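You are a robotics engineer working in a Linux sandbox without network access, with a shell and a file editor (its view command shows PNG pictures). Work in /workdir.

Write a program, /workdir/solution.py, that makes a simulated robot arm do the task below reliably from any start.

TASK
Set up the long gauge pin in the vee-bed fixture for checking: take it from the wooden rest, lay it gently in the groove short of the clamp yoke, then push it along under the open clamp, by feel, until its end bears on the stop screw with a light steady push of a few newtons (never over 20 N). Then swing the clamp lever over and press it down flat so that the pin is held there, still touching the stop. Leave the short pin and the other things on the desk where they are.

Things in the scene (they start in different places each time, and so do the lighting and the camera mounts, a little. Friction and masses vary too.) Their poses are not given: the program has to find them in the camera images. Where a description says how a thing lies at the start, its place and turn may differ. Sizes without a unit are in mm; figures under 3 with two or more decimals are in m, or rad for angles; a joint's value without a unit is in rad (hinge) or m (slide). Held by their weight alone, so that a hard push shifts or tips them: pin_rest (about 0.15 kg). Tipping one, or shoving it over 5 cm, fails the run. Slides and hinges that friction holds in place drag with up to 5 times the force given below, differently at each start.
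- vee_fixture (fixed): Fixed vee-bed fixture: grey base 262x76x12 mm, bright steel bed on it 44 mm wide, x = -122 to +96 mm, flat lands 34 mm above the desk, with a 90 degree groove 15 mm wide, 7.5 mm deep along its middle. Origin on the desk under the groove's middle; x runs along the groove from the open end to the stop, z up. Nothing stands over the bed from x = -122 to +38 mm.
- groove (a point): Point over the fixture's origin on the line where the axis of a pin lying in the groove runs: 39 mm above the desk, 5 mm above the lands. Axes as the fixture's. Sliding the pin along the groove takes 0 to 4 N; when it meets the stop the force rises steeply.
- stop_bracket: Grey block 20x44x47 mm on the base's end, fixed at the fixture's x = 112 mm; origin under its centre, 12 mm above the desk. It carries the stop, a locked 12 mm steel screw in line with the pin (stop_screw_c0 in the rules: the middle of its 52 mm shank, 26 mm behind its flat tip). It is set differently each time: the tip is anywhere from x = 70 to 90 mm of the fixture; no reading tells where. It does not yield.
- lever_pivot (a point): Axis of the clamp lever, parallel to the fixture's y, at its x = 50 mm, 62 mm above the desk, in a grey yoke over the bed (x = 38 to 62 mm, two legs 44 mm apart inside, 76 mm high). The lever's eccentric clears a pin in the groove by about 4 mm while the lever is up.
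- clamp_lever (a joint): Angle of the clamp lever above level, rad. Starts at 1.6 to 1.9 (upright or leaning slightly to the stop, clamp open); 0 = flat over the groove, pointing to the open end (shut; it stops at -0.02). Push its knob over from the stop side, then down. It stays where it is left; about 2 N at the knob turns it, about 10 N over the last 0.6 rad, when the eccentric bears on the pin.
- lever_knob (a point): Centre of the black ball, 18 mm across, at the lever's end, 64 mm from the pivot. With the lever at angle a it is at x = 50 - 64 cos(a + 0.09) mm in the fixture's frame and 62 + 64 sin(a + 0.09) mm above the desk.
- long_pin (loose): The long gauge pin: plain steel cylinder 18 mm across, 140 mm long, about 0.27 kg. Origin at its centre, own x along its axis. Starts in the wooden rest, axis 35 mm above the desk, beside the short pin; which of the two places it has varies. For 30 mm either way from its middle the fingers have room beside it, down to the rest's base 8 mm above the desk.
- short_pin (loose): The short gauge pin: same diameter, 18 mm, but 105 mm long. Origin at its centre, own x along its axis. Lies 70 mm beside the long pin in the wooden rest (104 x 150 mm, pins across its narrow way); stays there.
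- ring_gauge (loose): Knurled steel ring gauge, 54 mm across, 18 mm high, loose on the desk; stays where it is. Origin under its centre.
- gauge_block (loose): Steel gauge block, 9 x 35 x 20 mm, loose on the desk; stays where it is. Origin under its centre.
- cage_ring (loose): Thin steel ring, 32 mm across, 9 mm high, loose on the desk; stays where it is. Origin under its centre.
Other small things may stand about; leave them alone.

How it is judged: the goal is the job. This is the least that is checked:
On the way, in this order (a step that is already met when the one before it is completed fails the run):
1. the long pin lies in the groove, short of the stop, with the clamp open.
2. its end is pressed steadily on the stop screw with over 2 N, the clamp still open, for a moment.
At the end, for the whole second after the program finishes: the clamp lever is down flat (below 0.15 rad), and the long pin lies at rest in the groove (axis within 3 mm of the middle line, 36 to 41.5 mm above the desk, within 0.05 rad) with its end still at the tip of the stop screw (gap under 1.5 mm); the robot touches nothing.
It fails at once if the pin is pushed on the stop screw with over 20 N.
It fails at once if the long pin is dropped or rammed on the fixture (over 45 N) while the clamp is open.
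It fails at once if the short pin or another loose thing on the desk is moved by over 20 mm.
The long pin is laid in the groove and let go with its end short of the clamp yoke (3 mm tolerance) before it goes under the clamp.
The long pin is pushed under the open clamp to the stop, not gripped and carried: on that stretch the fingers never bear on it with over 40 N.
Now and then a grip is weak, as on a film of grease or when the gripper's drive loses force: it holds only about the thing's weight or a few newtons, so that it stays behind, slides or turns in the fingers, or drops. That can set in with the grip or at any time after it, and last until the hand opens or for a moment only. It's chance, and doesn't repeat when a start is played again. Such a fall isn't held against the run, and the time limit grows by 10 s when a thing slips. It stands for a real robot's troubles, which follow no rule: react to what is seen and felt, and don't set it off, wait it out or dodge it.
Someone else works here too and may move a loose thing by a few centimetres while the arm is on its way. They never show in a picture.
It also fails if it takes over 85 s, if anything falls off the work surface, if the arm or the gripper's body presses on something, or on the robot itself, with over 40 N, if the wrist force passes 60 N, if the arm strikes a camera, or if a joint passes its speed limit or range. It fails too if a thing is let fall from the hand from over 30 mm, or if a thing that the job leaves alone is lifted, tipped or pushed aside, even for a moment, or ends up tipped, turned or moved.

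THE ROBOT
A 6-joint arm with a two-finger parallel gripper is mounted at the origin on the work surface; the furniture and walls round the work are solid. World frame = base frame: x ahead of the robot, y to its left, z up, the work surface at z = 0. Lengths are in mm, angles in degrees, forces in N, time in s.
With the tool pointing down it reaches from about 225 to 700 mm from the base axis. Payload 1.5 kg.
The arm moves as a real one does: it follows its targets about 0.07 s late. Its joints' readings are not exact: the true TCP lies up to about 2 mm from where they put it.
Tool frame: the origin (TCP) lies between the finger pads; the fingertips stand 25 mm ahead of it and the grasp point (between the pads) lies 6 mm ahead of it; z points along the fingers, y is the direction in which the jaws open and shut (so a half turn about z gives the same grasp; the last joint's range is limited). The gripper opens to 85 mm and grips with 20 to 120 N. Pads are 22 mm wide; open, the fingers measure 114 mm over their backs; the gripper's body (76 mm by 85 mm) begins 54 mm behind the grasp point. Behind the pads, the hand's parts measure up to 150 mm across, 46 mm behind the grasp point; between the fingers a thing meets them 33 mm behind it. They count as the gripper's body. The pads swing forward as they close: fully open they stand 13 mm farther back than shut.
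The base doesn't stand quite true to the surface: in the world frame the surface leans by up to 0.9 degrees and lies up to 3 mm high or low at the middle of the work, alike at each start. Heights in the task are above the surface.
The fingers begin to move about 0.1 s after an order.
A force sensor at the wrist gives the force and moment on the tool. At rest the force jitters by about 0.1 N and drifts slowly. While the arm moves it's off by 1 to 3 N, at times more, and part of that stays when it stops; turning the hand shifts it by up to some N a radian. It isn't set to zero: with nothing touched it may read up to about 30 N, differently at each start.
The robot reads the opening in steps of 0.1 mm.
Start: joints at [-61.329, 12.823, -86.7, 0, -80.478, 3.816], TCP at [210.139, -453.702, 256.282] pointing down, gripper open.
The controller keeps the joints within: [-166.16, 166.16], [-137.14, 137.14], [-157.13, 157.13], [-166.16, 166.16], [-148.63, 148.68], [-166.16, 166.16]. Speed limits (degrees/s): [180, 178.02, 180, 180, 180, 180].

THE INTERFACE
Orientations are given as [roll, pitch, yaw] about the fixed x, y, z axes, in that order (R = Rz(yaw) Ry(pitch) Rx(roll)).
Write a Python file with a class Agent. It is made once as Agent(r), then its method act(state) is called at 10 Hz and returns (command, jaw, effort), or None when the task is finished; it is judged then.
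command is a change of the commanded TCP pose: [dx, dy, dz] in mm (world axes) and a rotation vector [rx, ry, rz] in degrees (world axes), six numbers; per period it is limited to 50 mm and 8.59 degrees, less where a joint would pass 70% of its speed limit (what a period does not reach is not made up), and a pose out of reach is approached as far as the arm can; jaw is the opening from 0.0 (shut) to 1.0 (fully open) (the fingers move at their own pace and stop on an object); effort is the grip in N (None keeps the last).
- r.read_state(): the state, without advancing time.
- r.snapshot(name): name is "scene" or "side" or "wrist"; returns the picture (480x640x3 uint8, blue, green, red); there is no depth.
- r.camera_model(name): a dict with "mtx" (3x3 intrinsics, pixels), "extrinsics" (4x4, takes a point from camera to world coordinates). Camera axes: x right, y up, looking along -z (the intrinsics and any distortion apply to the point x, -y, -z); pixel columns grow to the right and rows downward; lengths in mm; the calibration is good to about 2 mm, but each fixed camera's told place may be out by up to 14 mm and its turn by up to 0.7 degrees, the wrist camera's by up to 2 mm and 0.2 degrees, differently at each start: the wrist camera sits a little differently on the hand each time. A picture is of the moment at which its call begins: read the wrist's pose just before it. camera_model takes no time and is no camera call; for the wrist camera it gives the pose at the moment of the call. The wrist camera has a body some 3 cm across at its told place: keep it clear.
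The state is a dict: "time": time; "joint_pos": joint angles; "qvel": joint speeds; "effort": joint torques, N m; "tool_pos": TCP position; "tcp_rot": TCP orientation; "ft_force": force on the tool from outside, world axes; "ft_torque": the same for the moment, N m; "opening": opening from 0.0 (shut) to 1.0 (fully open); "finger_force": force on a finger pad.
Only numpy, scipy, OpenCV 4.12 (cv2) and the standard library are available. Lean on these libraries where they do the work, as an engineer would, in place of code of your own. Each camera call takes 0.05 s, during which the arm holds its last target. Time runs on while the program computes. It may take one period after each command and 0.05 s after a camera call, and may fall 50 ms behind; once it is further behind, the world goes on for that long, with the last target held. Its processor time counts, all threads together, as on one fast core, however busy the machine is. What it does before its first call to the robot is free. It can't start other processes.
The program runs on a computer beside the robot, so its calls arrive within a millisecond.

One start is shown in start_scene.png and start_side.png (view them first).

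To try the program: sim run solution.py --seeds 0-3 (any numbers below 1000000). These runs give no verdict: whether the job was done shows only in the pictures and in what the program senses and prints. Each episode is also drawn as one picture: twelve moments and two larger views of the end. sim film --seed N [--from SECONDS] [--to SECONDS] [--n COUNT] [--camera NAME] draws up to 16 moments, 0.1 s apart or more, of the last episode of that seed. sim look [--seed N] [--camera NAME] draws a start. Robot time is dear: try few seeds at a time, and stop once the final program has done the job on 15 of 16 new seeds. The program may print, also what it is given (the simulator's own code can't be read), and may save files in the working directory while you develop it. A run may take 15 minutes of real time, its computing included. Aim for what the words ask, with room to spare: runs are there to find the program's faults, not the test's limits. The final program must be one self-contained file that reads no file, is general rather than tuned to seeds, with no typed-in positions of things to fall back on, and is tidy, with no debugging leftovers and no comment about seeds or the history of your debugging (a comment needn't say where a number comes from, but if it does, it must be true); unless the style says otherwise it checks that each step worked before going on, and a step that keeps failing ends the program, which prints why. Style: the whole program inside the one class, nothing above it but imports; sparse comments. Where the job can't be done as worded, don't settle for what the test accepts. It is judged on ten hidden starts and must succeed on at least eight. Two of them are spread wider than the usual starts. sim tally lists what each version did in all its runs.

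View /workdir/start_scene.png

View /workdir/start_side.png

```bash
cd /workdir; ls -la; sim --help; sim run --help; sim look --help; sim film --help; nproc; python3 -V
```

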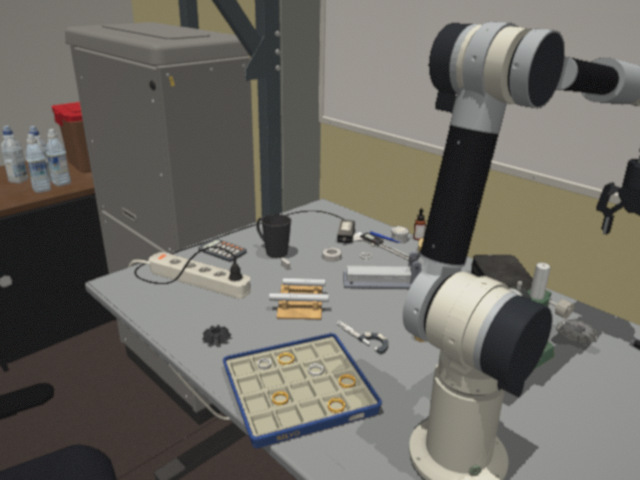

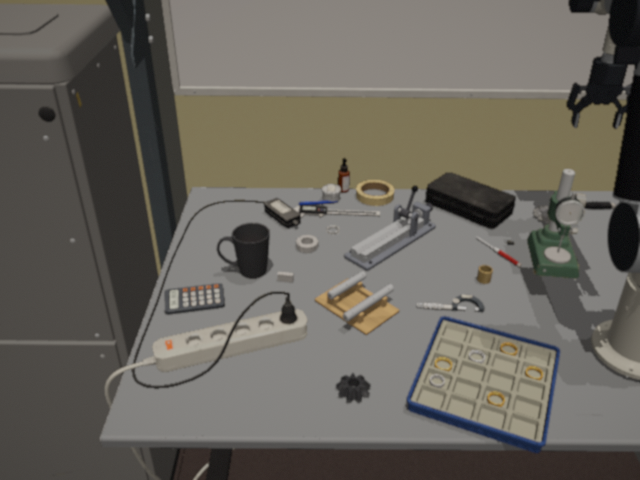

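```text
total 732
drwxr-xr-x  3 agent agent   4096 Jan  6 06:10 .
drwxr-xr-x 23 root  root    4096 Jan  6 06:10 ..
drwxr-xr-x  2 agent agent   4096 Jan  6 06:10 pics
-rw-r--r--  1 agent agent 398411 Jan  1  1970 start_scene.png
-rw-r--r--  1 agent agent 333449 Jan  1  1970 start_side.png
usage: sim [-h] {run,look,film,tally} ...

positional arguments:
  {run,look,film,tally}

options:
  -h, --help            show this help message and exit
usage: sim run [-h] [--seeds SEEDS] [--film] program

positional arguments:
  program

options:
  -h, --help     show this help message and exit
  --seeds SEEDS
  --film
usage: sim look [-h] [--seed SEED] [--camera CAMERA]

options:
  -h, --help       show this help message and exit
  --seed SEED
  --camera CAMERA
usage: sim film [-h] [--seed SEED] [--from START] [--to STOP] [--n N]
                [--camera CAMERA]

options:
  -h, --help       show this help message and exit
  --seed SEED
  --from START
  --to STOP
  --n N
  --camera CAMERA
4
Python 3.13.15
```

```bash
cd /workdir; for s in 1 2 3 4 5 6 7 8; do sim look --seed $s --camera side; done; sim look --seed 1 --camera wrist; ls pics
cat > p0.py <<'E'
import numpy as np, cv2
class Agent:
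    def __init__(s,r): s.r=r
    def act(s,st):
        np.set_printoptions(precision=3,suppress=True)
        print(st)
        for n in ("scene","side","wrist"): print(n,s.r.camera_model(n))
        return None
E
sim run p0.py --seeds 0
```

```text
picture: /workdir/pics/look_1.png
picture: /workdir/pics/look_2.png
picture: /workdir/pics/look_3.png
picture: /workdir/pics/look_4.png
picture: /workdir/pics/look_5.png
picture: /workdir/pics/look_6.png
picture: /workdir/pics/look_7.png
picture: /workdir/pics/look_8.png
picture: /workdir/pics/look_9.png
look_1.png
look_2.png
look_3.png
look_4.png
look_5.png
look_6.png
look_7.png
look_8.png
look_9.png
seed 0: ran (1.3 s)
  peaks (forces smoothed over 0.04 s; joint_speed as a share of its limit): {'wrist_N': 0.02, 'joint_speed': 0.0}
  printed:
    {'time': 0.0, 'joint_pos': array([-61.33 ,  12.855, -86.737,   0.007, -80.477,   3.814]), 'qvel': array([ 0.124, -0.063, -0.231, -0.09 , -0.183,  0.002]), 'effort': array([  0.031, -25.502,  12.637,  -0.602,  -0.024,   0.003]), 'tool_pos': array([ 210.051, -453.484,  255.723]), 'tcp_rot': array([-179.998,    0.07 ,  -65.146]), 'ft_force': array([  5.299,  10.244, -17.163]), 'ft_torque': array([ 0.325, -0.022,  0.088]), 'finger_force': 0.0, 'opening': 0.9999063231850116}
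    scene {'mtx': array([[553.252,   0.   , 320.363],
           [  0.   , 553.252, 233.964],
           [  0.   ,   0.   ,   1.   ]]), 'extrinsics': array([[  -0.276,    0.423,   -0.863, -604.338],
           [  -0.961,   -0.143,    0.237,  398.819],
           [  -0.024,    0.895,    0.446,  720.83 ],
           [   0.   ,    0.   ,    0.   ,    1.   ]])}
    side {'mtx': array([[619.362,   0.   , 323.657],
           [  0.   , 619.362, 235.787],
           [  0.   ,   0.   ,   1.   ]]), 'extrinsics': array([[  -0.874,    0.258,   -0.412,   70.416],
           [  -0.486,   -0.481,    0.73 , 1060.478],
           [  -0.01 ,    0.838,    0.546,  821.893],
           [   0.   ,    0.   ,    0.   ,    1.   ]])}
    wrist {'mtx': array([[425.857,   0.   , 320.139],
           [  0.   , 425.857, 233.152],
           [  0.   ,   0.   ,   1.   ]]), 'extrinsics': array([[  -0.908,    0.402,    0.123,  251.62 ],
           [  -0.42 ,   -0.868,   -0.266, -517.686],
           [  -0.   ,   -0.292,    0.956,  375.691],
           [   0.   ,    0.   ,    0.   ,    1.   ]])}
1 run
```

```bash
cd /workdir; python3 -c "
import cv2,numpy as np
I=[cv2.imread(f'pics/look_{i}.png') for i in range(1,10)]
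print([i.shape for i in I])
I=[cv2.resize(i,(640,480)) for i in I]
cv2.imwrite('m.png',np.vstack([np.hstack(I[k:k+3]) for k in (0,3,6)]))"
```

View /workdir/m.png

```text
[(480, 640, 3), (480, 640, 3), (480, 640, 3), (480, 640, 3), (480, 640, 3), (480, 640, 3), (480, 640, 3), (480, 640, 3), (480, 640, 3)]
```

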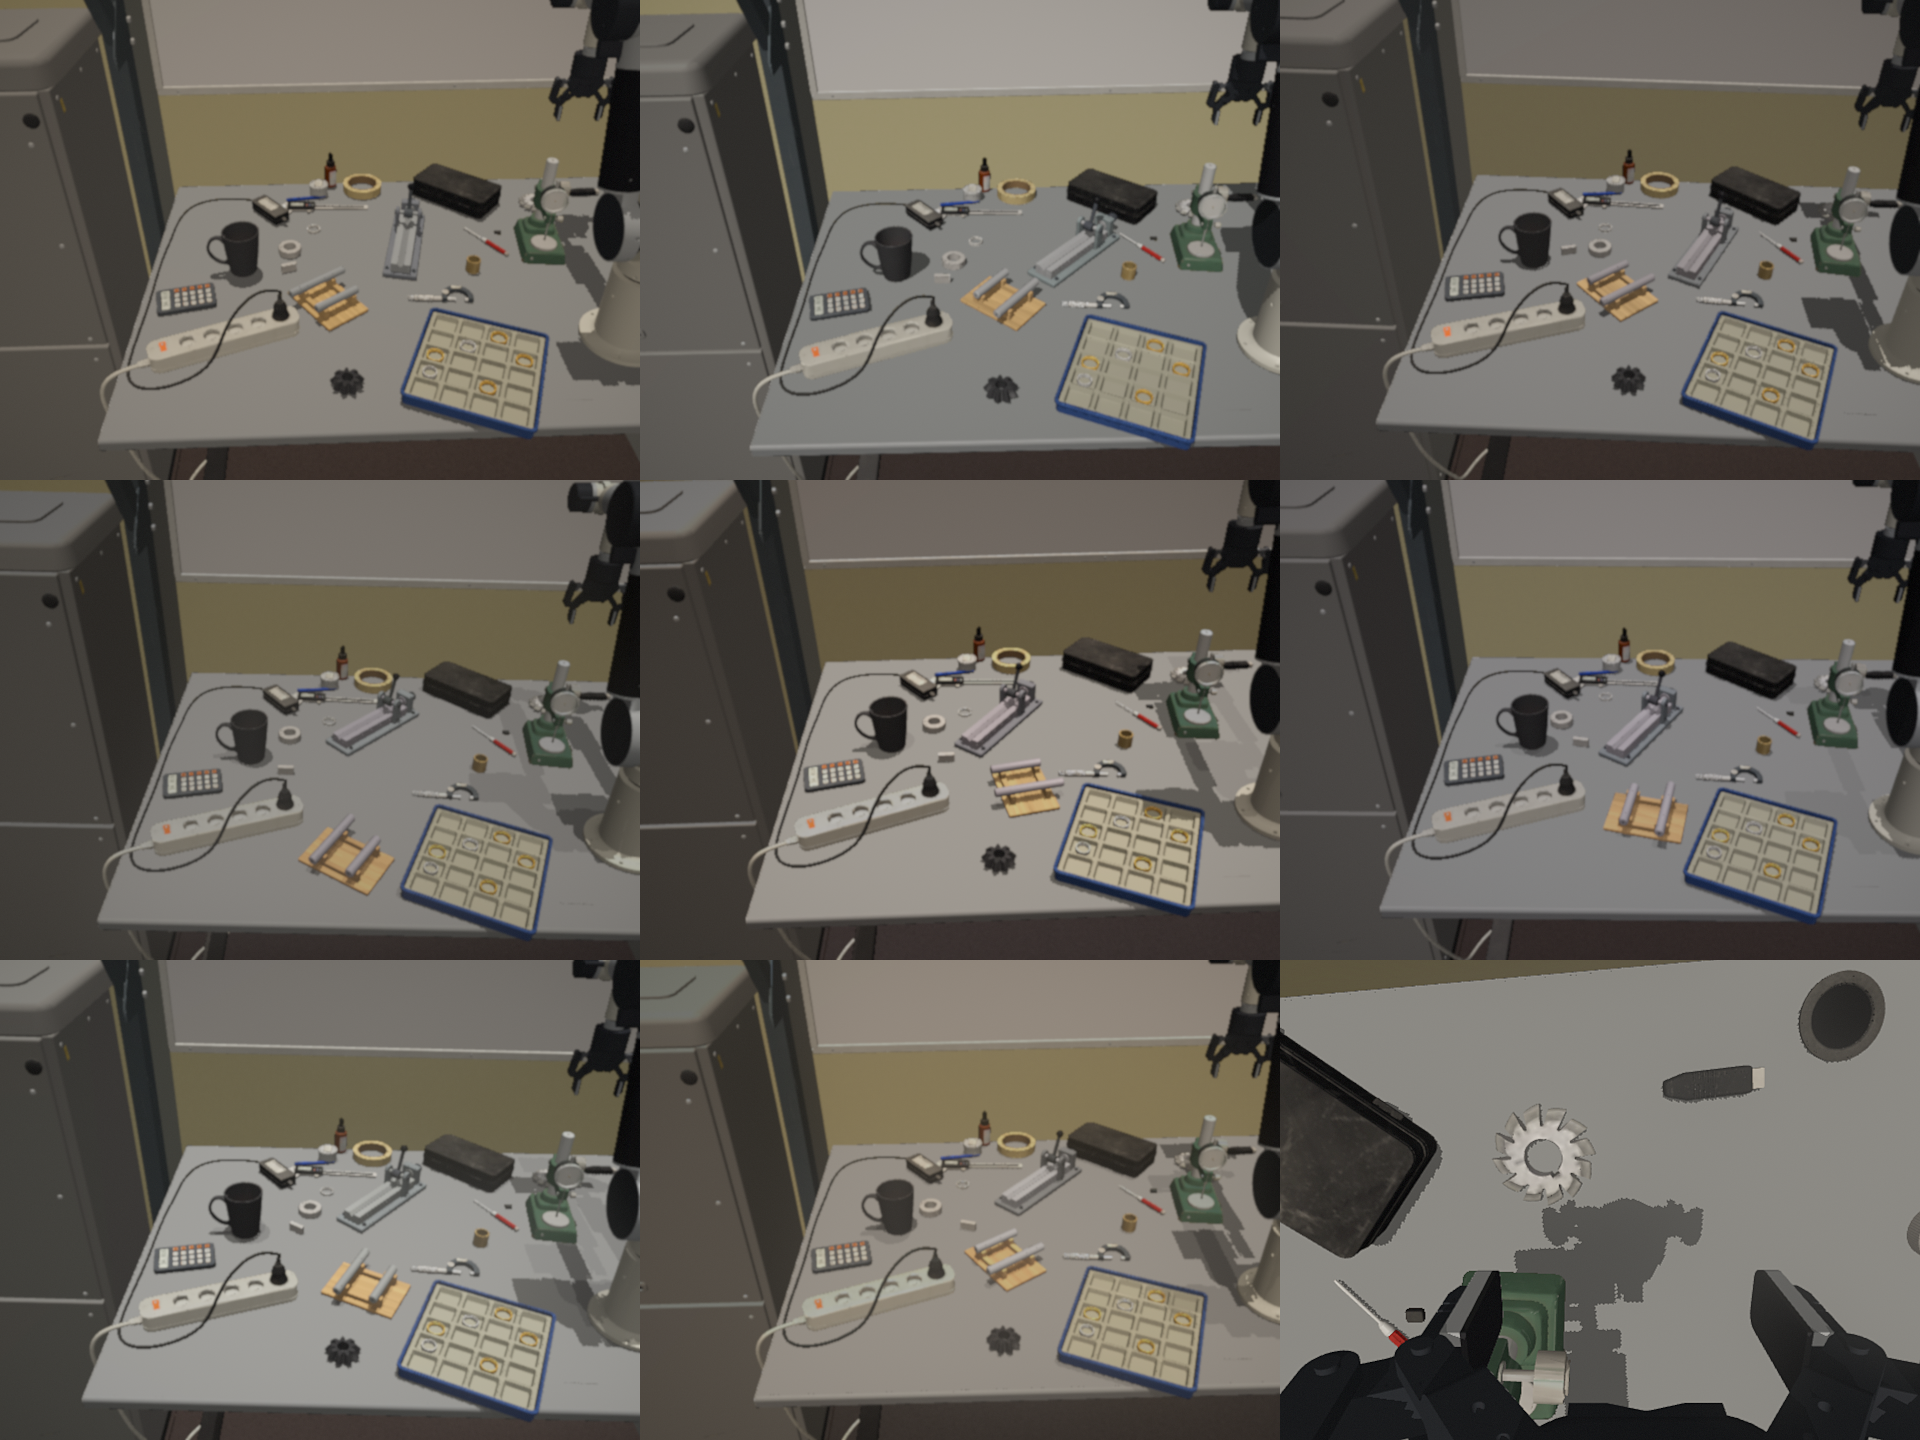

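```bash
cd /workdir; mkdir -p d; cat > p1.py <<'E'
import numpy as np, cv2, pickle, time
from scipy.spatial.transform import Rotation as Ro
class Agent:
    def __init__(s,r):
        s.r=r; s.g=s.run(); s.p=None; s.shots=[]
    def act(s,st):
        s.st=st
        if s.p is None:
            s.p=st['tool_pos'].copy(); s.R=Ro.from_euler('xyz',st['tcp_rot'],degrees=True)
        return next(s.g,None)
    def move(s,p,e,v=250):
        p=np.array(p,float);R=Ro.from_euler('xyz',e,degrees=True)
        d=p-s.p; w=(R*s.R.inv()).as_rotvec(degrees=True)
        n=int(max(np.linalg.norm(d)/v*15,np.linalg.norm(w)/60*15,3))
        u=np.diff((1-np.cos(np.linspace(0,np.pi,n+1)))/2)
        for k in u: yield np.r_[d*k,w*k],1.0,None
        s.p=p;s.R=R
        for i in range(5):
            yield np.zeros(6),1.0,None
            print(round(s.st['time'],2),s.st['tool_pos']-p,s.st['ft_force'])
        print(s.st['tcp_rot'],s.st['joint_pos'])
    def shot(s,n='wrist'):
        st=s.r.read_state();c=s.r.camera_model(n);s.shots.append((n,st,c,s.r.snapshot(n)))
    def run(s):
        np.set_printoptions(precision=2,suppress=True)
        s.shot('side')
        yield from s.move([300,-400,380],[180,0,-50])
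        yield from s.move([450,20,400],[180,-15,0]); s.shot()
        yield from s.move([500,-90,200],[180,0,40]); s.shot()
        yield from s.move([500,180,200],[180,0,40]); s.shot()
        pickle.dump(s.shots,open('d/a_%d.pkl'%int(s.shots[0][2]['extrinsics'][0,3]*100),'wb'))
E
sim run p1.py --seeds 1-2; ls d; python3 -c "
import cv2,numpy as np,pickle,glob
cv2.imwrite('m.png',np.vstack([np.hstack([s[3] for s in pickle.load(open(f,'rb'))[1:]]) for f in glob.glob('d/a_*')]))"
```

View /workdir/m.png

```text
seed 1: ran (10.0 s)
  peaks (forces smoothed over 0.04 s; joint_speed as a share of its limit): {'wrist_N': 1.29, 'joint_speed': 0.33}
  printed:
    1.05 [0.01 0.12 2.81] [ 1.43 -9.49 -3.9 ]
    1.15 [ 0.14 -0.03  1.73] [ 1.58 -9.6  -4.8 ]
    1.25 [ 0.17 -0.07  1.22] [ 1.89 -9.42 -4.27]
    1.35 [ 0.2  -0.1   0.95] [ 1.85 -9.49 -4.17]
    1.45 [ 0.2  -0.12  0.78] [ 2.   -9.3  -4.33]
    [-179.99   -0.1   -49.99] [-49.31  12.37 -70.41   0.01 -97.12   0.68]
    4.15 [-0.37  0.09  0.28] [ 1.97 -8.53 -4.22]
    4.25 [-0.24  0.02  0.42] [ 1.78 -8.6  -4.44]
    4.35 [-0.12 -0.02  0.51] [ 1.67 -8.34 -4.15]
    4.45 [-0.04 -0.03  0.53] [ 1.59 -8.45 -4.32]
    4.55 [ 0.01 -0.04  0.53] [ 1.74 -8.41 -4.34]
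    [-180.    -15.06    0.03] [  8.09  -7.4  -89.77  -2.1  -82.72   8.06]
    6.1 [ 0.16  1.18 -0.19] [ 1.61 -7.65 -4.08]
    6.2 [ 0.16  0.73 -0.12] [ 1.45 -7.48 -4.28]
    6.3 [ 0.1   0.37 -0.12] [ 1.55 -7.72 -4.61]
    6.4 [ 0.06  0.1  -0.1 ] [ 1.39 -7.56 -4.33]
    6.5 [ 0.02 -0.06 -0.1 ] [ 1.53 -7.79 -4.51]
    [-179.95   -0.02   40.01] [ -6.48  16.15 -90.45   0.06 -73.42 -46.51]
    8.25 [ 0.26 -0.11  0.68] [ 1.43 -7.62 -4.53]
    8.35 [ 0.08 -0.17  0.64] [ 1.52 -7.85 -4.39]
    8.45 [-0.01 -0.22  0.65] [ 1.7  -7.77 -4.49]
    8.55 [-0.06 -0.23  0.66] [ 1.55 -7.71 -4.31]
    8.65 [-0.03 -0.23  0.75] [ 1.34 -7.81 -4.49]
    [179.98  -0.09  40.01] [ 23.37  19.61 -85.94   0.   -74.35 -16.65]
seed 2: ran (10.0 s)
  peaks (forces smoothed over 0.04 s; joint_speed as a share of its limit): {'wrist_N': 1.29, 'joint_speed': 0.33}
  printed:
    1.05 [0.01 0.12 2.82] [ -0.14  -3.9  -14.55]
    1.15 [ 0.13 -0.03  1.71] [ -0.53  -4.21 -14.1 ]
    1.25 [ 0.17 -0.08  1.21] [ -0.47  -3.76 -14.62]
    1.35 [ 0.19 -0.1   0.94] [ -0.54  -3.72 -14.76]
    1.45 [ 0.21 -0.11  0.78] [ -0.34  -3.7  -14.69]
    [-179.99   -0.1   -49.99] [-49.31  12.37 -70.41   0.01 -97.12   0.68]
    4.15 [-0.38  0.08  0.26] [ -0.6   -3.5  -14.45]
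    4.25 [-0.25  0.01  0.42] [ -0.47  -3.46 -14.52]
    4.35 [-0.13 -0.03  0.52] [ -0.45  -3.48 -14.55]
    4.45 [-0.05 -0.04  0.53] [ -0.28  -3.37 -14.37]
    4.55 [-0.   -0.06  0.52] [ -0.22  -3.4  -14.44]
    [-180.    -15.06    0.02] [  8.09  -7.4  -89.77  -2.11 -82.72   8.06]
    6.1 [ 0.14  1.16 -0.19] [ -0.81  -3.11 -14.64]
    6.2 [ 0.15  0.72 -0.11] [ -0.41  -3.01 -14.8 ]
    6.3 [ 0.1   0.36 -0.1 ] [ -0.24  -3.38 -14.86]
    6.4 [ 0.04  0.09 -0.1 ] [ -0.71  -3.47 -14.84]
    6.5 [ 0.01 -0.07 -0.11] [ -0.66  -3.45 -14.85]
    [-179.95   -0.03   40.01] [ -6.48  16.15 -90.45   0.06 -73.42 -46.51]
    8.25 [ 0.25 -0.11  0.68] [ -0.7   -3.08 -14.81]
    8.35 [ 0.08 -0.18  0.65] [ -0.63  -3.23 -14.7 ]
    8.45 [-0.01 -0.22  0.65] [ -0.47  -3.45 -14.83]
    8.55 [-0.07 -0.24  0.63] [ -0.52  -3.3  -14.84]
    8.65 [-0.02 -0.24  0.74] [ -0.52  -3.52 -14.85]
    [179.98  -0.09  40.01] [ 23.37  19.61 -85.94   0.   -74.35 -16.65]
seed 1 drawn, picture: /workdir/pics/film_3_1.png
seed 2 drawn, picture: /workdir/pics/film_3_2.png
2 run
a_8808.pkl
a_9539.pkl
```

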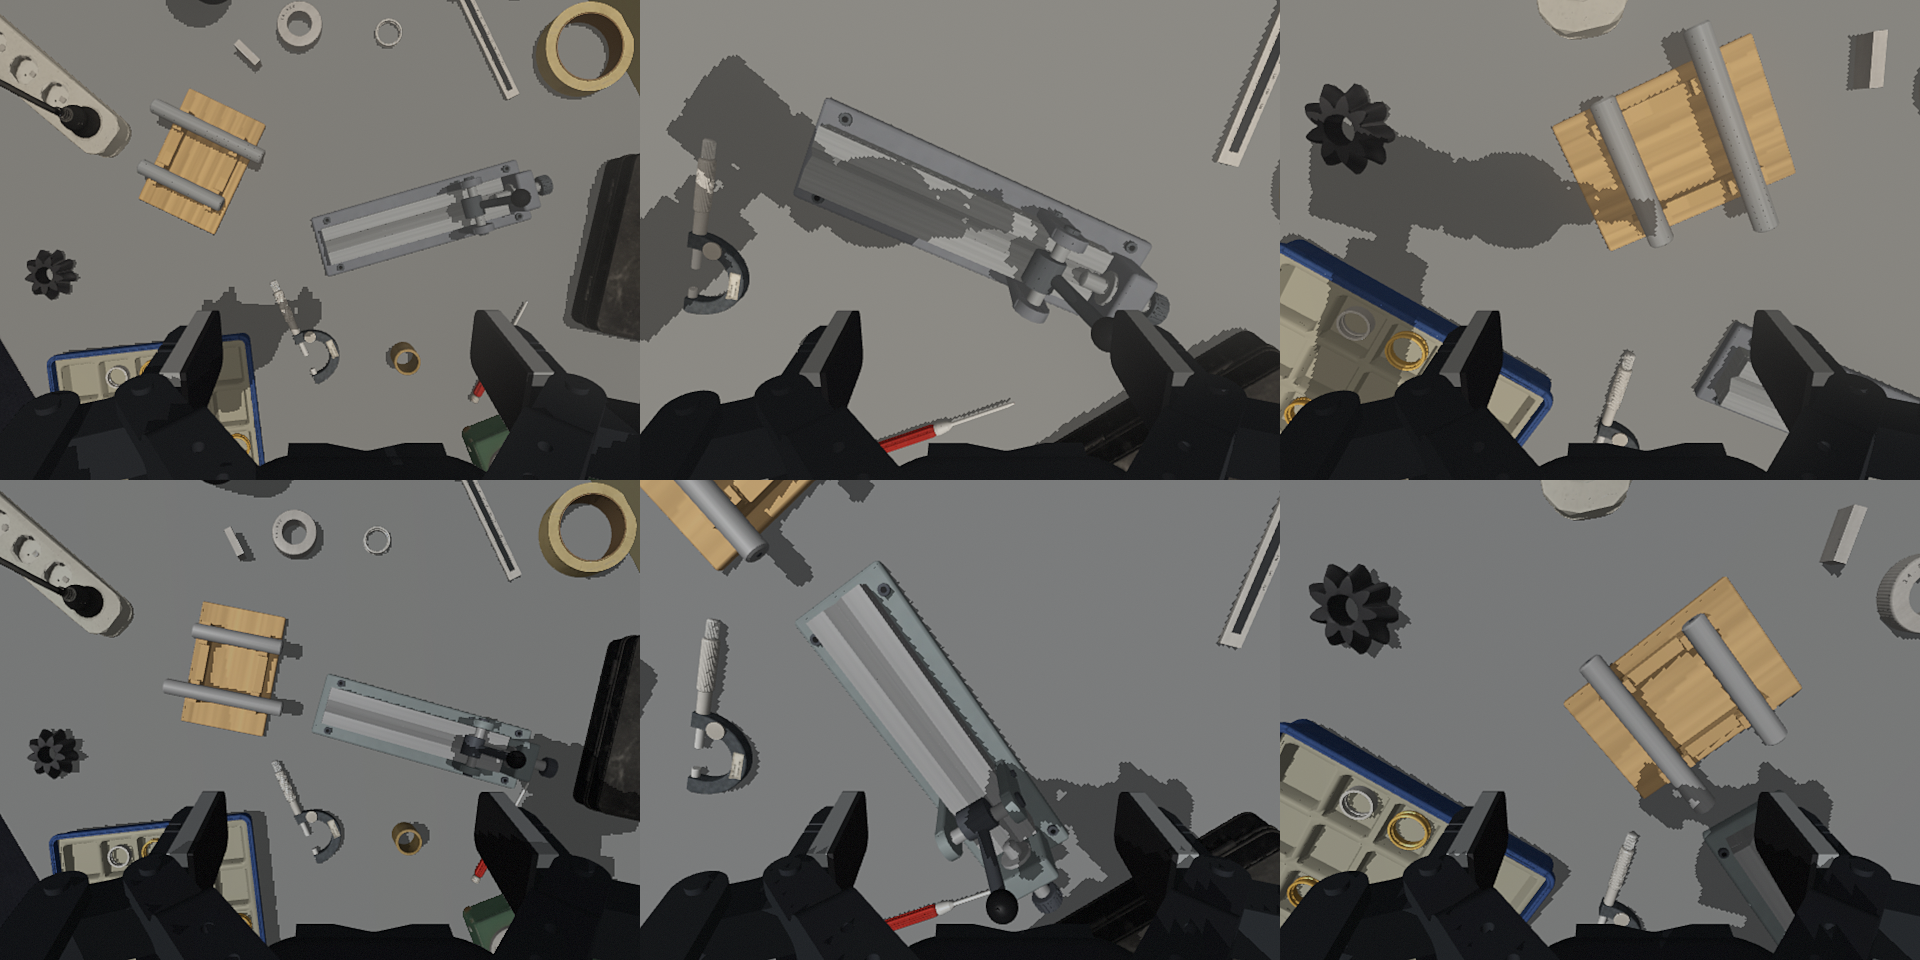

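```bash
cd /workdir; python3 -c "
import cv2,numpy as np,pickle,glob
A=[pickle.load(open(f,'rb')) for f in glob.glob('d/a_*')]
z=lambda i,x,y,w,h,k:cv2.resize(cv2.convertScaleAbs(i[y:y+h,x:x+w],alpha=1.4),None,fx=k,fy=k,interpolation=cv2.INTER_CUBIC)
cv2.imwrite('m.png',np.vstack([np.hstack([z(A[0][3][3],240,0,300,260,3),z(A[1][3][3],250,85,300,260,3)]),np.hstack([z(A[0][2][3],150,90,300,260,3),z(A[1][2][3],140,70,300,260,3)])]))
cv2.imwrite('m2.png',np.vstack([z(A[0][1][3],150,290,400,130,4),z(A[1][2][3],150,290,400,130,4)]))
for a in A:
  from scipy.spatial.transform import Rotation as Ro
  for n,st,c,i in a[1:]:
    T=np.eye(4);T[:3,:3]=Ro.from_euler('xyz',st['tcp_rot'],degrees=True).as_matrix();T[:3,3]=st['tool_pos']
    print((np.linalg.inv(T)@c['extrinsics'])[:3].round(3),c['mtx'].ravel())
"
```

View /workdir/m.png

View /workdir/m2.png

```text
[[  -0.       0.957    0.291   75.587]
 [   1.       0.       0.     -10.729]
 [   0.       0.291   -0.957 -120.073]] [425.85742764   0.         320.13860201   0.         425.85742764
 233.15168471   0.           0.           1.        ]
[[  -0.       0.957    0.291   75.578]
 [   1.       0.       0.     -10.723]
 [   0.       0.291   -0.957 -120.074]] [425.85742764   0.         320.13860201   0.         425.85742764
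 233.15168471   0.           0.           1.        ]
[[  -0.       0.957    0.291   75.586]
 [   1.       0.       0.     -10.729]
 [   0.       0.291   -0.957 -120.068]] [425.85742764   0.         320.13860201   0.         425.85742764
 233.15168471   0.           0.           1.        ]
[[  -0.       0.957    0.291   75.587]
 [   1.       0.       0.     -10.73 ]
 [   0.       0.291   -0.957 -120.086]] [425.85742764   0.         320.13860201   0.         425.85742764
 233.15168471   0.           0.           1.        ]
[[  -0.       0.957    0.291   75.587]
 [   1.       0.       0.     -10.728]
 [   0.       0.291   -0.957 -120.079]] [425.85742764   0.         320.13860201   0.         425.85742764
 233.15168471   0.           0.           1.        ]
[[  -0.       0.957    0.291   75.585]
 [   1.       0.       0.     -10.734]
 [   0.       0.291   -0.957 -120.073]] [425.85742764   0.         320.13860201   0.         425.85742764
 233.15168471   0.           0.           1.        ]
```

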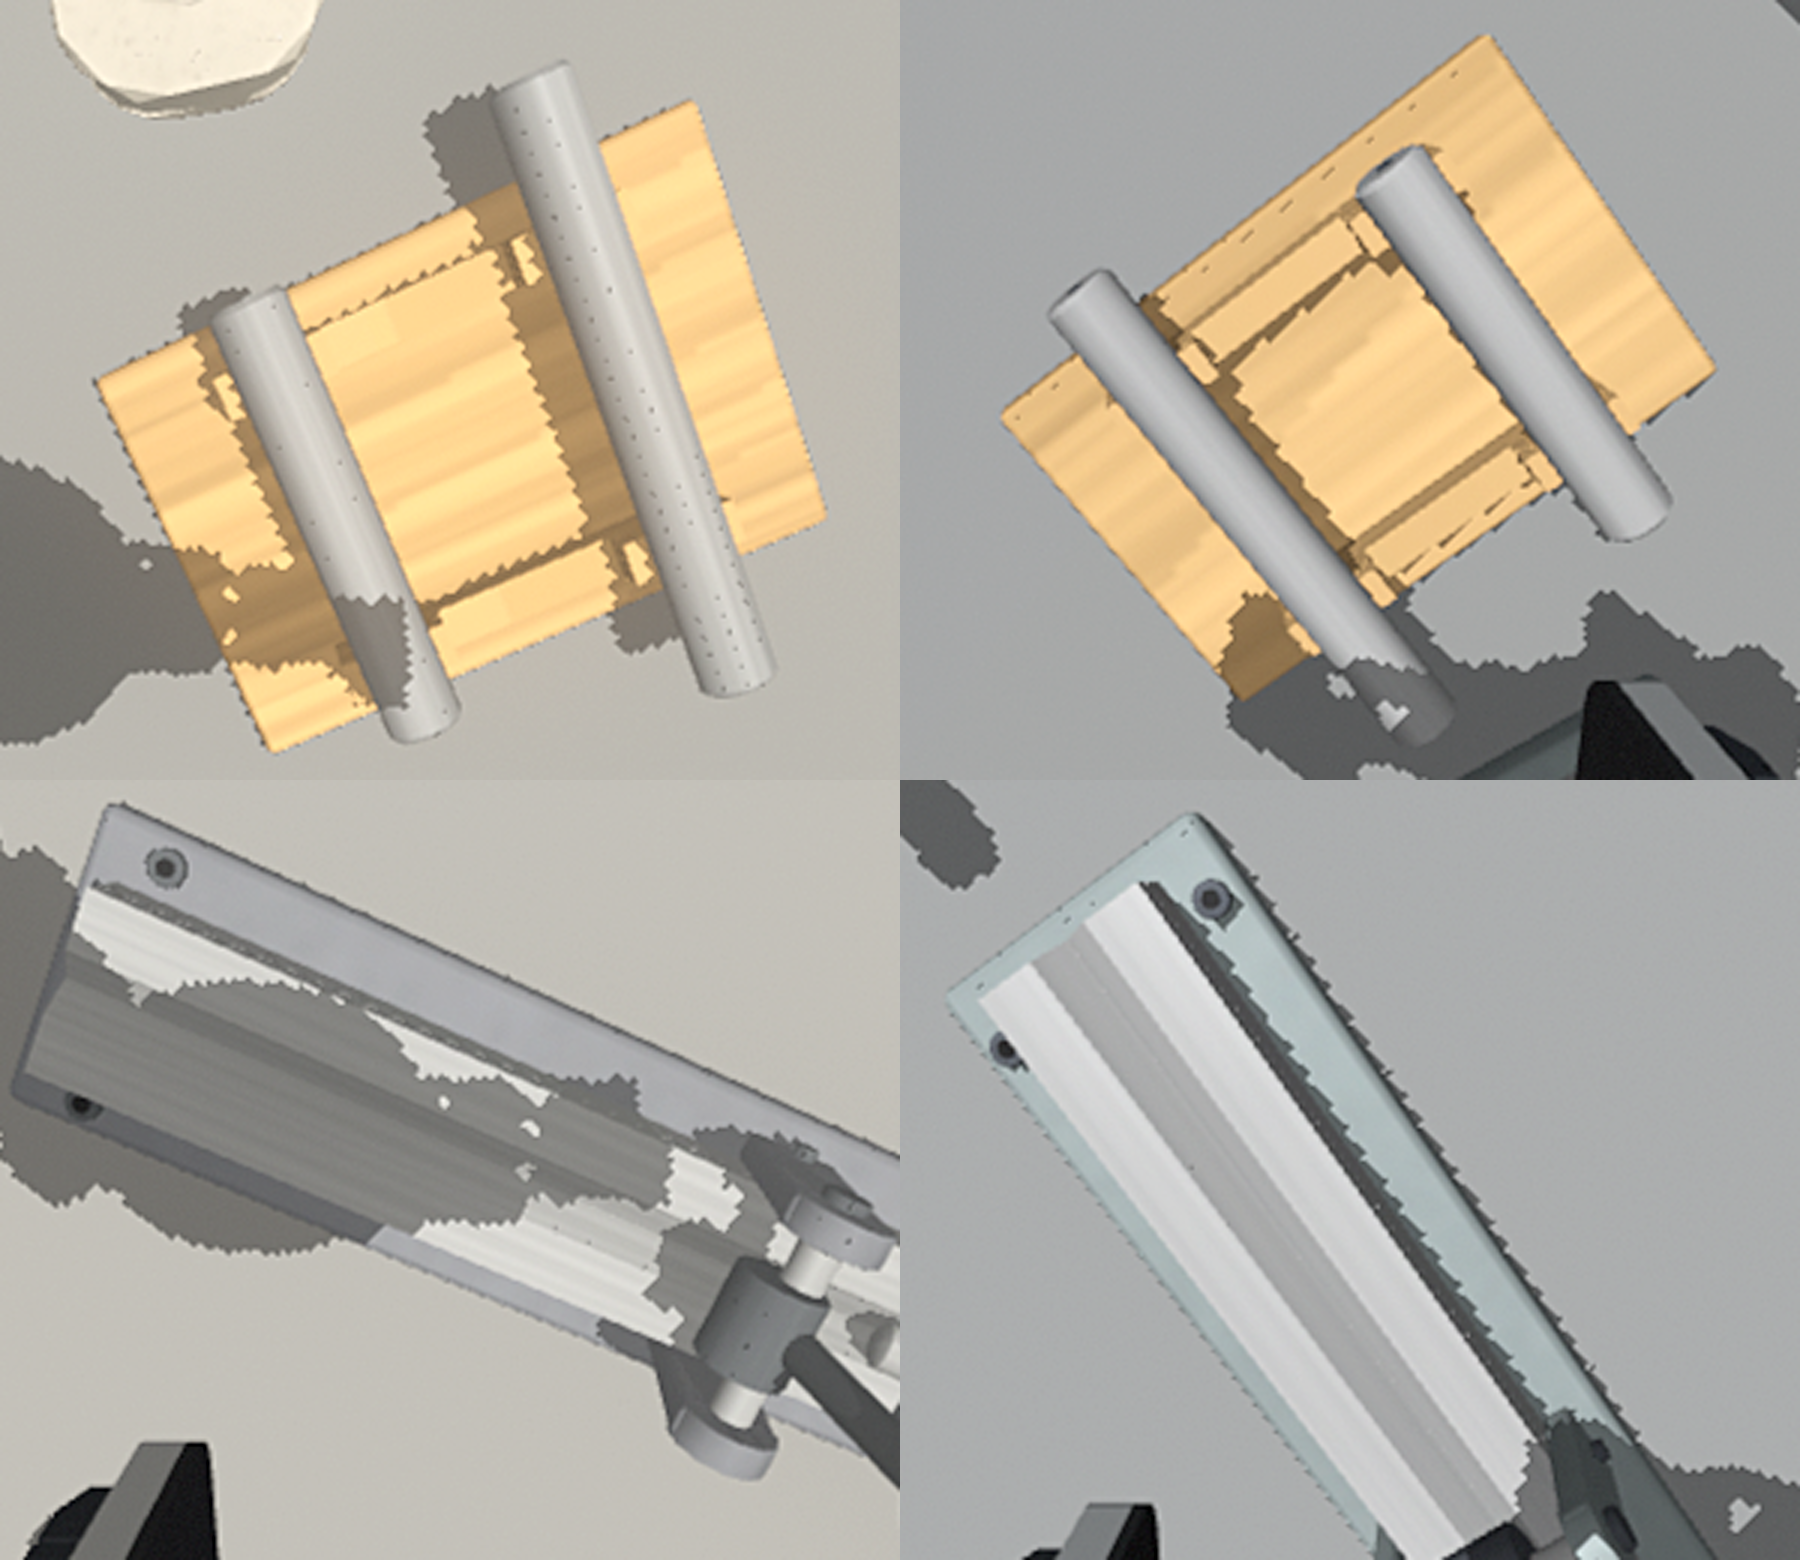

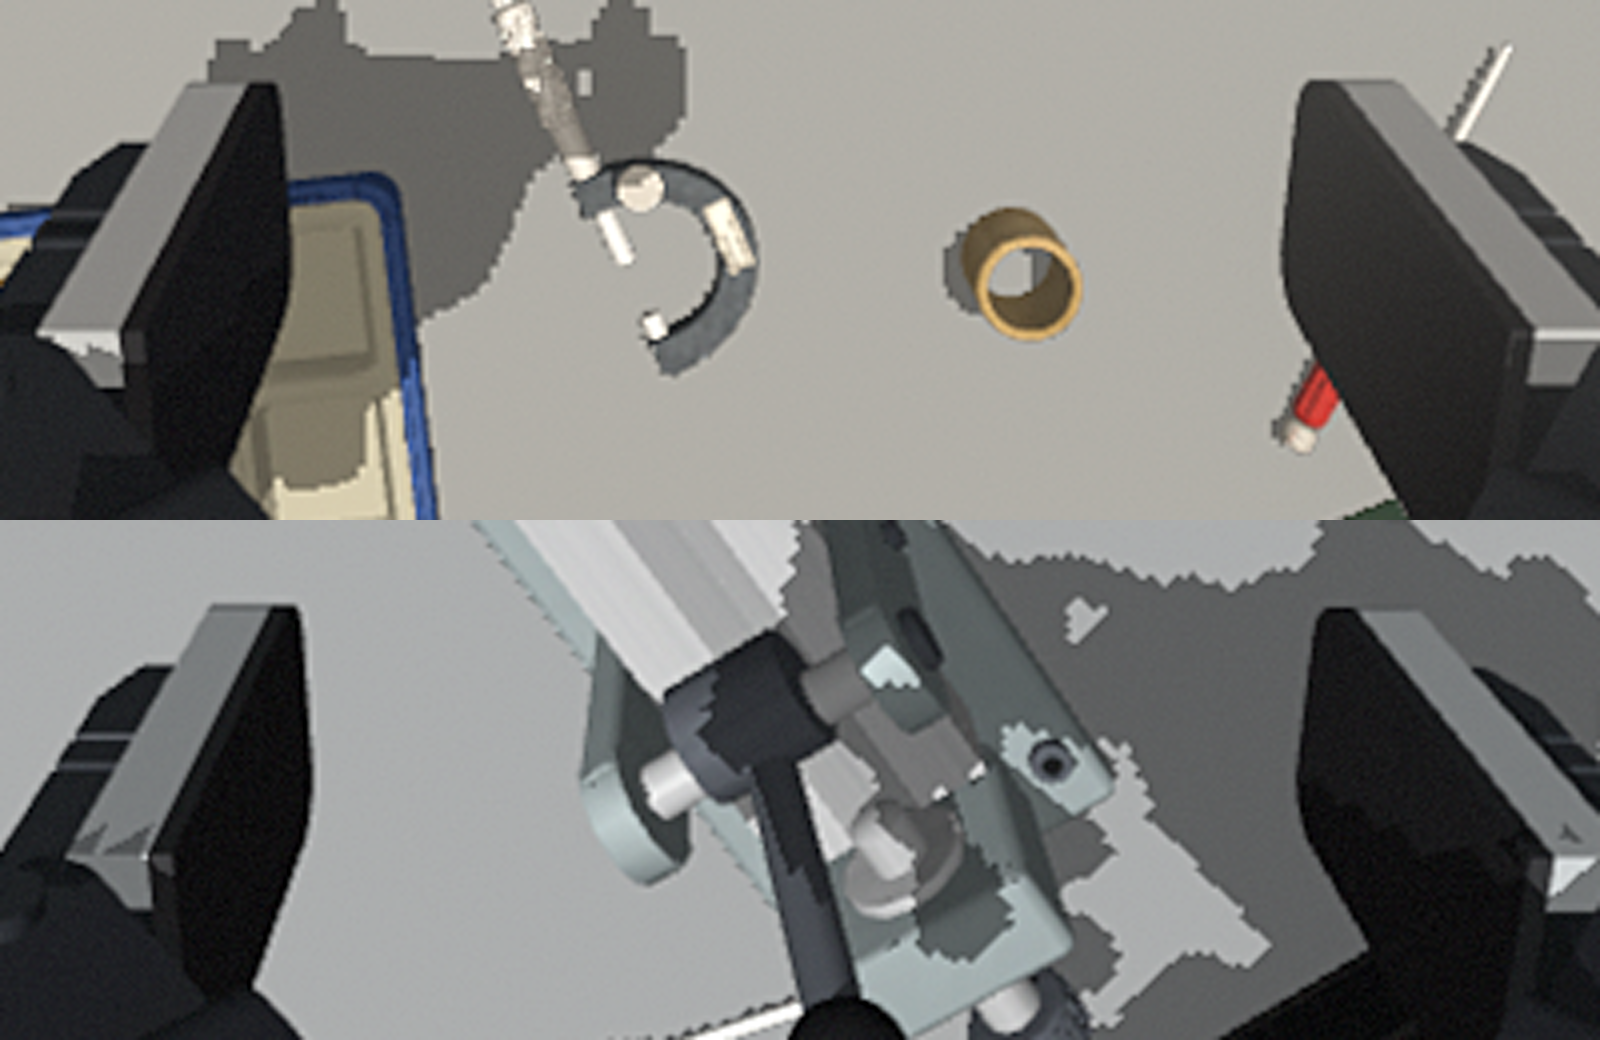

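```bash
cd /workdir; cat > vis.py <<'E'
    # ------------------------------------------------------------------ images

    def make_view(self, image, model, state):
        soft = np.log(cv2.GaussianBlur(image.astype(np.float32), (0, 0), 0.7) + 8)
        clear = np.zeros(image.shape[:2], np.uint8)
        clear[2:300, 2:-2] = clear[2:425, 238:460] = 1  # not hidden by the open fingers
        # Channels: log brightness, and a red-blue ratio that shadows leave alone.
        return SimpleNamespace(
            image=image, clear=clear, K=np.array(model["mtx"]), told=np.array(model["extrinsics"]),
            tones=np.dstack([soft.mean(2), soft[..., 2] - soft[..., 0]]), tcp=np.array(state["tool_pos"]),
            hand=Rotation.from_euler("xyz", state["tcp_rot"], degrees=True).as_matrix())

    def eye(self, view):
        return view.told[:3, 3] + view.hand @ self.mount_error

    def projection(self, view):
        return view.K @ np.diag([1, -1, -1]) @ view.told[:3, :3].T @ np.c_[np.eye(3), -self.eye(view)]

    def project(self, view, points):
        P = self.projection(view)
        q = points @ P[:, :3].T + P[:, 3]
        return q[..., :2] / q[..., 2:]

    def on_plane(self, view, pixel, z):
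        q = np.linalg.solve(self.projection(view) @ [[1, 0, 0], [0, 1, 0], [0, 0, z], [0, 0, 1]], [*pixel, 1])
        return np.r_[q[:2] / q[2], z]

    @staticmethod
    def axes(pose):
        """Axes of a pose (x, y, z, yaw, pitch[, roll])."""
        return Rotation.from_euler("ZYX"[:len(pose) - 3], pose[3:], degrees=True).as_matrix()

    def place(self, pose, points):
        return pose[:3] + np.asarray(points, float) @ self.axes(pose).T

    def plan_view(self, view, layer, centre, yaw, size, step):
        """A layer of a view redrawn from straight above, its columns running along yaw."""
        u, v, _ = step * self.axes([0, 0, 0, yaw, 0]).T
        corner = centre - (u + v) * (size // 2)
        H = self.projection(view) @ np.r_[np.c_[u, v, corner], [[0, 0, 1]]]
        return cv2.warpPerspective(layer, H, (size, size), flags=cv2.INTER_LINEAR | cv2.WARP_INVERSE_MAP,
                                   borderValue=(np.nan,) * 4)

    @staticmethod
    def slope(plan, dx, dy, full):
        g = cv2.Sobel(plan, cv2.CV_32F, dx, dy, scale=1 / (8 * full))
        return np.clip(cv2.patchNaNs(g, 0), -1, 1)

    @staticmethod
    def box(plan, step, x, y, length, width=0):
        """At each place, the mean of the plan over a box centred (x, y) mm from it."""
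        mean = cv2.blur(plan, (int(length / step) | 1, int(width / step) | 1), borderType=cv2.BORDER_CONSTANT)
        return cv2.warpAffine(mean, np.array([[1, 0, -x / step], [0, 1, -y / step]]), mean.shape[1::-1])

    def best_pose(self, score, centre, yaws, step):
        found = []
        for yaw in yaws:
            plan = score(yaw)
            _, value, _, cell = cv2.minMaxLoc(plan)
            offset = np.r_[(np.array(cell) - len(plan) // 2) * step, 0]
            found.append((value, np.r_[self.place(np.r_[centre, yaw, 0], offset), yaw, 0]))
        return max(found, key=lambda f: f[0])

    def search_fixture(self, view):
        step, size = 2.5, 300
        grey = np.where(view.clear, view.tones[..., 0], np.nan).astype(np.float32)
        dark = (view.tones[..., 0] < np.nanmedian(grey) - 0.9).astype(np.float32) * view.clear
        centre = self.on_plane(view, (320, 190), 0)

        def score(yaw):
            bed, base, knob = (self.plan_view(view, layer, centre + [0, 0, z], yaw, size, step)
                               for layer, z in ((grey, 34), (grey, 12), (dark, 124)))
            lands, rims = self.slope(bed, 0, 1, 0.05), self.slope(base, 0, 1, 0.05)
            total = sum(sign * self.box(lands, step, -45, y, 150)
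                        for y, sign in ((-22, 1), (-7.5, -1), (7.5, 1), (22, -1)))
            total += sum(0.5 * abs(self.box(rims, step, -20, y, 220)) for y in (-38, 38))
            total += 0.7 * self.box(self.slope(bed, 1, 0, 0.05), step, -122, 0, 0, 40)
            total += 0.4 * abs(self.box(self.slope(base, 1, 0, 0.05), step, -131, 0, 0, 70))
            knob = cv2.dilate(self.box(cv2.patchNaNs(knob, 0), step, 66, 0, 12, 12), np.ones((1, 9)))
            return total + knob

        _, pose = self.best_pose(score, centre, np.arange(0, 360, 3), step)
        value, pose = self.best_pose(score, centre, pose[3] + np.arange(-2, 3), step)
        return value, np.r_[pose, 0]

    def search_pin(self, view, centre, reach, yaws, length, prior=None):
        """Best match of a level pin at the height of centre: a bar that is brightest along its middle."""
        step = 1.5
        size = int(2 * (reach + 90) / step)
        tones = np.where(view.clear[..., None], view.tones, np.nan).astype(np.float32)

        def score(yaw):
            plan = self.plan_view(view, tones, centre, yaw, size, step)
            across, along = self.slope(plan, 0, 1, 0.05), self.slope(plan, 1, 0, 0.05)
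            shade = np.ascontiguousarray(across[..., 0])
            convex = np.minimum(self.box(shade, step, 0, -5.5, 12, 3), -self.box(shade, step, 0, 5.5, 12, 3))
            rim = abs(self.box(across, step, 0, 0, 12))
            rim = np.maximum(rim[..., 0], rim[..., 1])
            bar = convex + np.minimum(self.box(rim, step, 0, -9, 0), self.box(rim, step, 0, 9, 0))
            end = abs(self.box(along, step, 0, 0, 0, 12))
            end = np.maximum(end[..., 0], end[..., 1])
            total = self.box(bar, step, 0, 0, length)
            for side in (-1, 1):
                total += 0.25 * (self.box(bar, step, side * (length / 2 - 10), 0, 16)
                                 - self.box(bar, step, side * (length / 2 + 12), 0, 16).clip(0)
                                 + self.box(end, step, side * length / 2, 0, 4))
            if prior is not None:
                total += self.box(cv2.patchNaNs(self.plan_view(view, prior, centre, yaw, size, step), 0),
                                  step, 0, 0, length, 12)
            return total

        return self.best_pose(score, centre, yaws, step)
E
cat > hd.py <<'E'
from types import SimpleNamespace
import cv2
import numpy as np
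from scipy.optimize import least_squares
from scipy.spatial.transform import Rotation
class Agent:
    mount_error=np.zeros(3)
E
cat > t1.py <<'E'
import pickle,glob,time
exec(open('hd.py').read()+open('vis.py').read())
cv2.setNumThreads(1);np.set_printoptions(precision=2,suppress=True)
a=Agent();out=[]
def line(im,v,P,c=(0,0,255)):
    q=(a.project(v,P)*2+.5)*16
    cv2.polylines(im,[q.astype(np.int32)],False,c,1,cv2.LINE_AA,4)
for f in glob.glob('d/a_*'):
    S=pickle.load(open(f,'rb'));v=a.make_view(S[1][3],S[1][2],S[1][1])
    im=cv2.resize(v.image,None,fx=2,fy=2)
    t=time.time();s,p=a.search_fixture(v);print(s,p,time.time()-t)
    line(im,v,a.place(p,[[38,22,34],[-122,22,34],[-122,-22,34],[38,-22,34]]))
    line(im,v,a.place(p,[[131,38,12],[-131,38,12],[-131,-38,12],[131,-38,12],[131,38,12]]))
    for L in (140,105):
        t=time.time();s,p=a.search_pin(v,a.on_plane(v,(320,190),35),270,np.arange(0,180,3),L);print(s,p,time.time()-t)
        line(im,v,a.place(p,np.array([[1,1,0],[-1,1,0],[-1,-1,0],[1,-1,0],[1,1,0]])*[L/2,9,0]),(255,0,0))
    out.append(im[:700])
cv2.imwrite('m.png',np.vstack(out))
E
python3 t1.py
```

View /workdir/m.png

```text
6.003589153289795 [492.96 -92.25   0.   287.     0.     0.  ] 2.035027503967285
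2.489870309829712 [595.51 163.97  35.    63.     0.  ] 2.5712244510650635
2.7690744400024414 [532.7  195.97  35.    63.     0.  ] 2.6910629272460938
6.091960906982422 [450.74 -94.95   0.   254.     0.     0.  ] 2.7535815238952637
2.738821268081665 [495.4  146.38  35.    78.     0.  ] 3.4795596599578857
2.8157553672790527 [562.26 129.1   35.    78.     0.  ] 2.570219039916992
```

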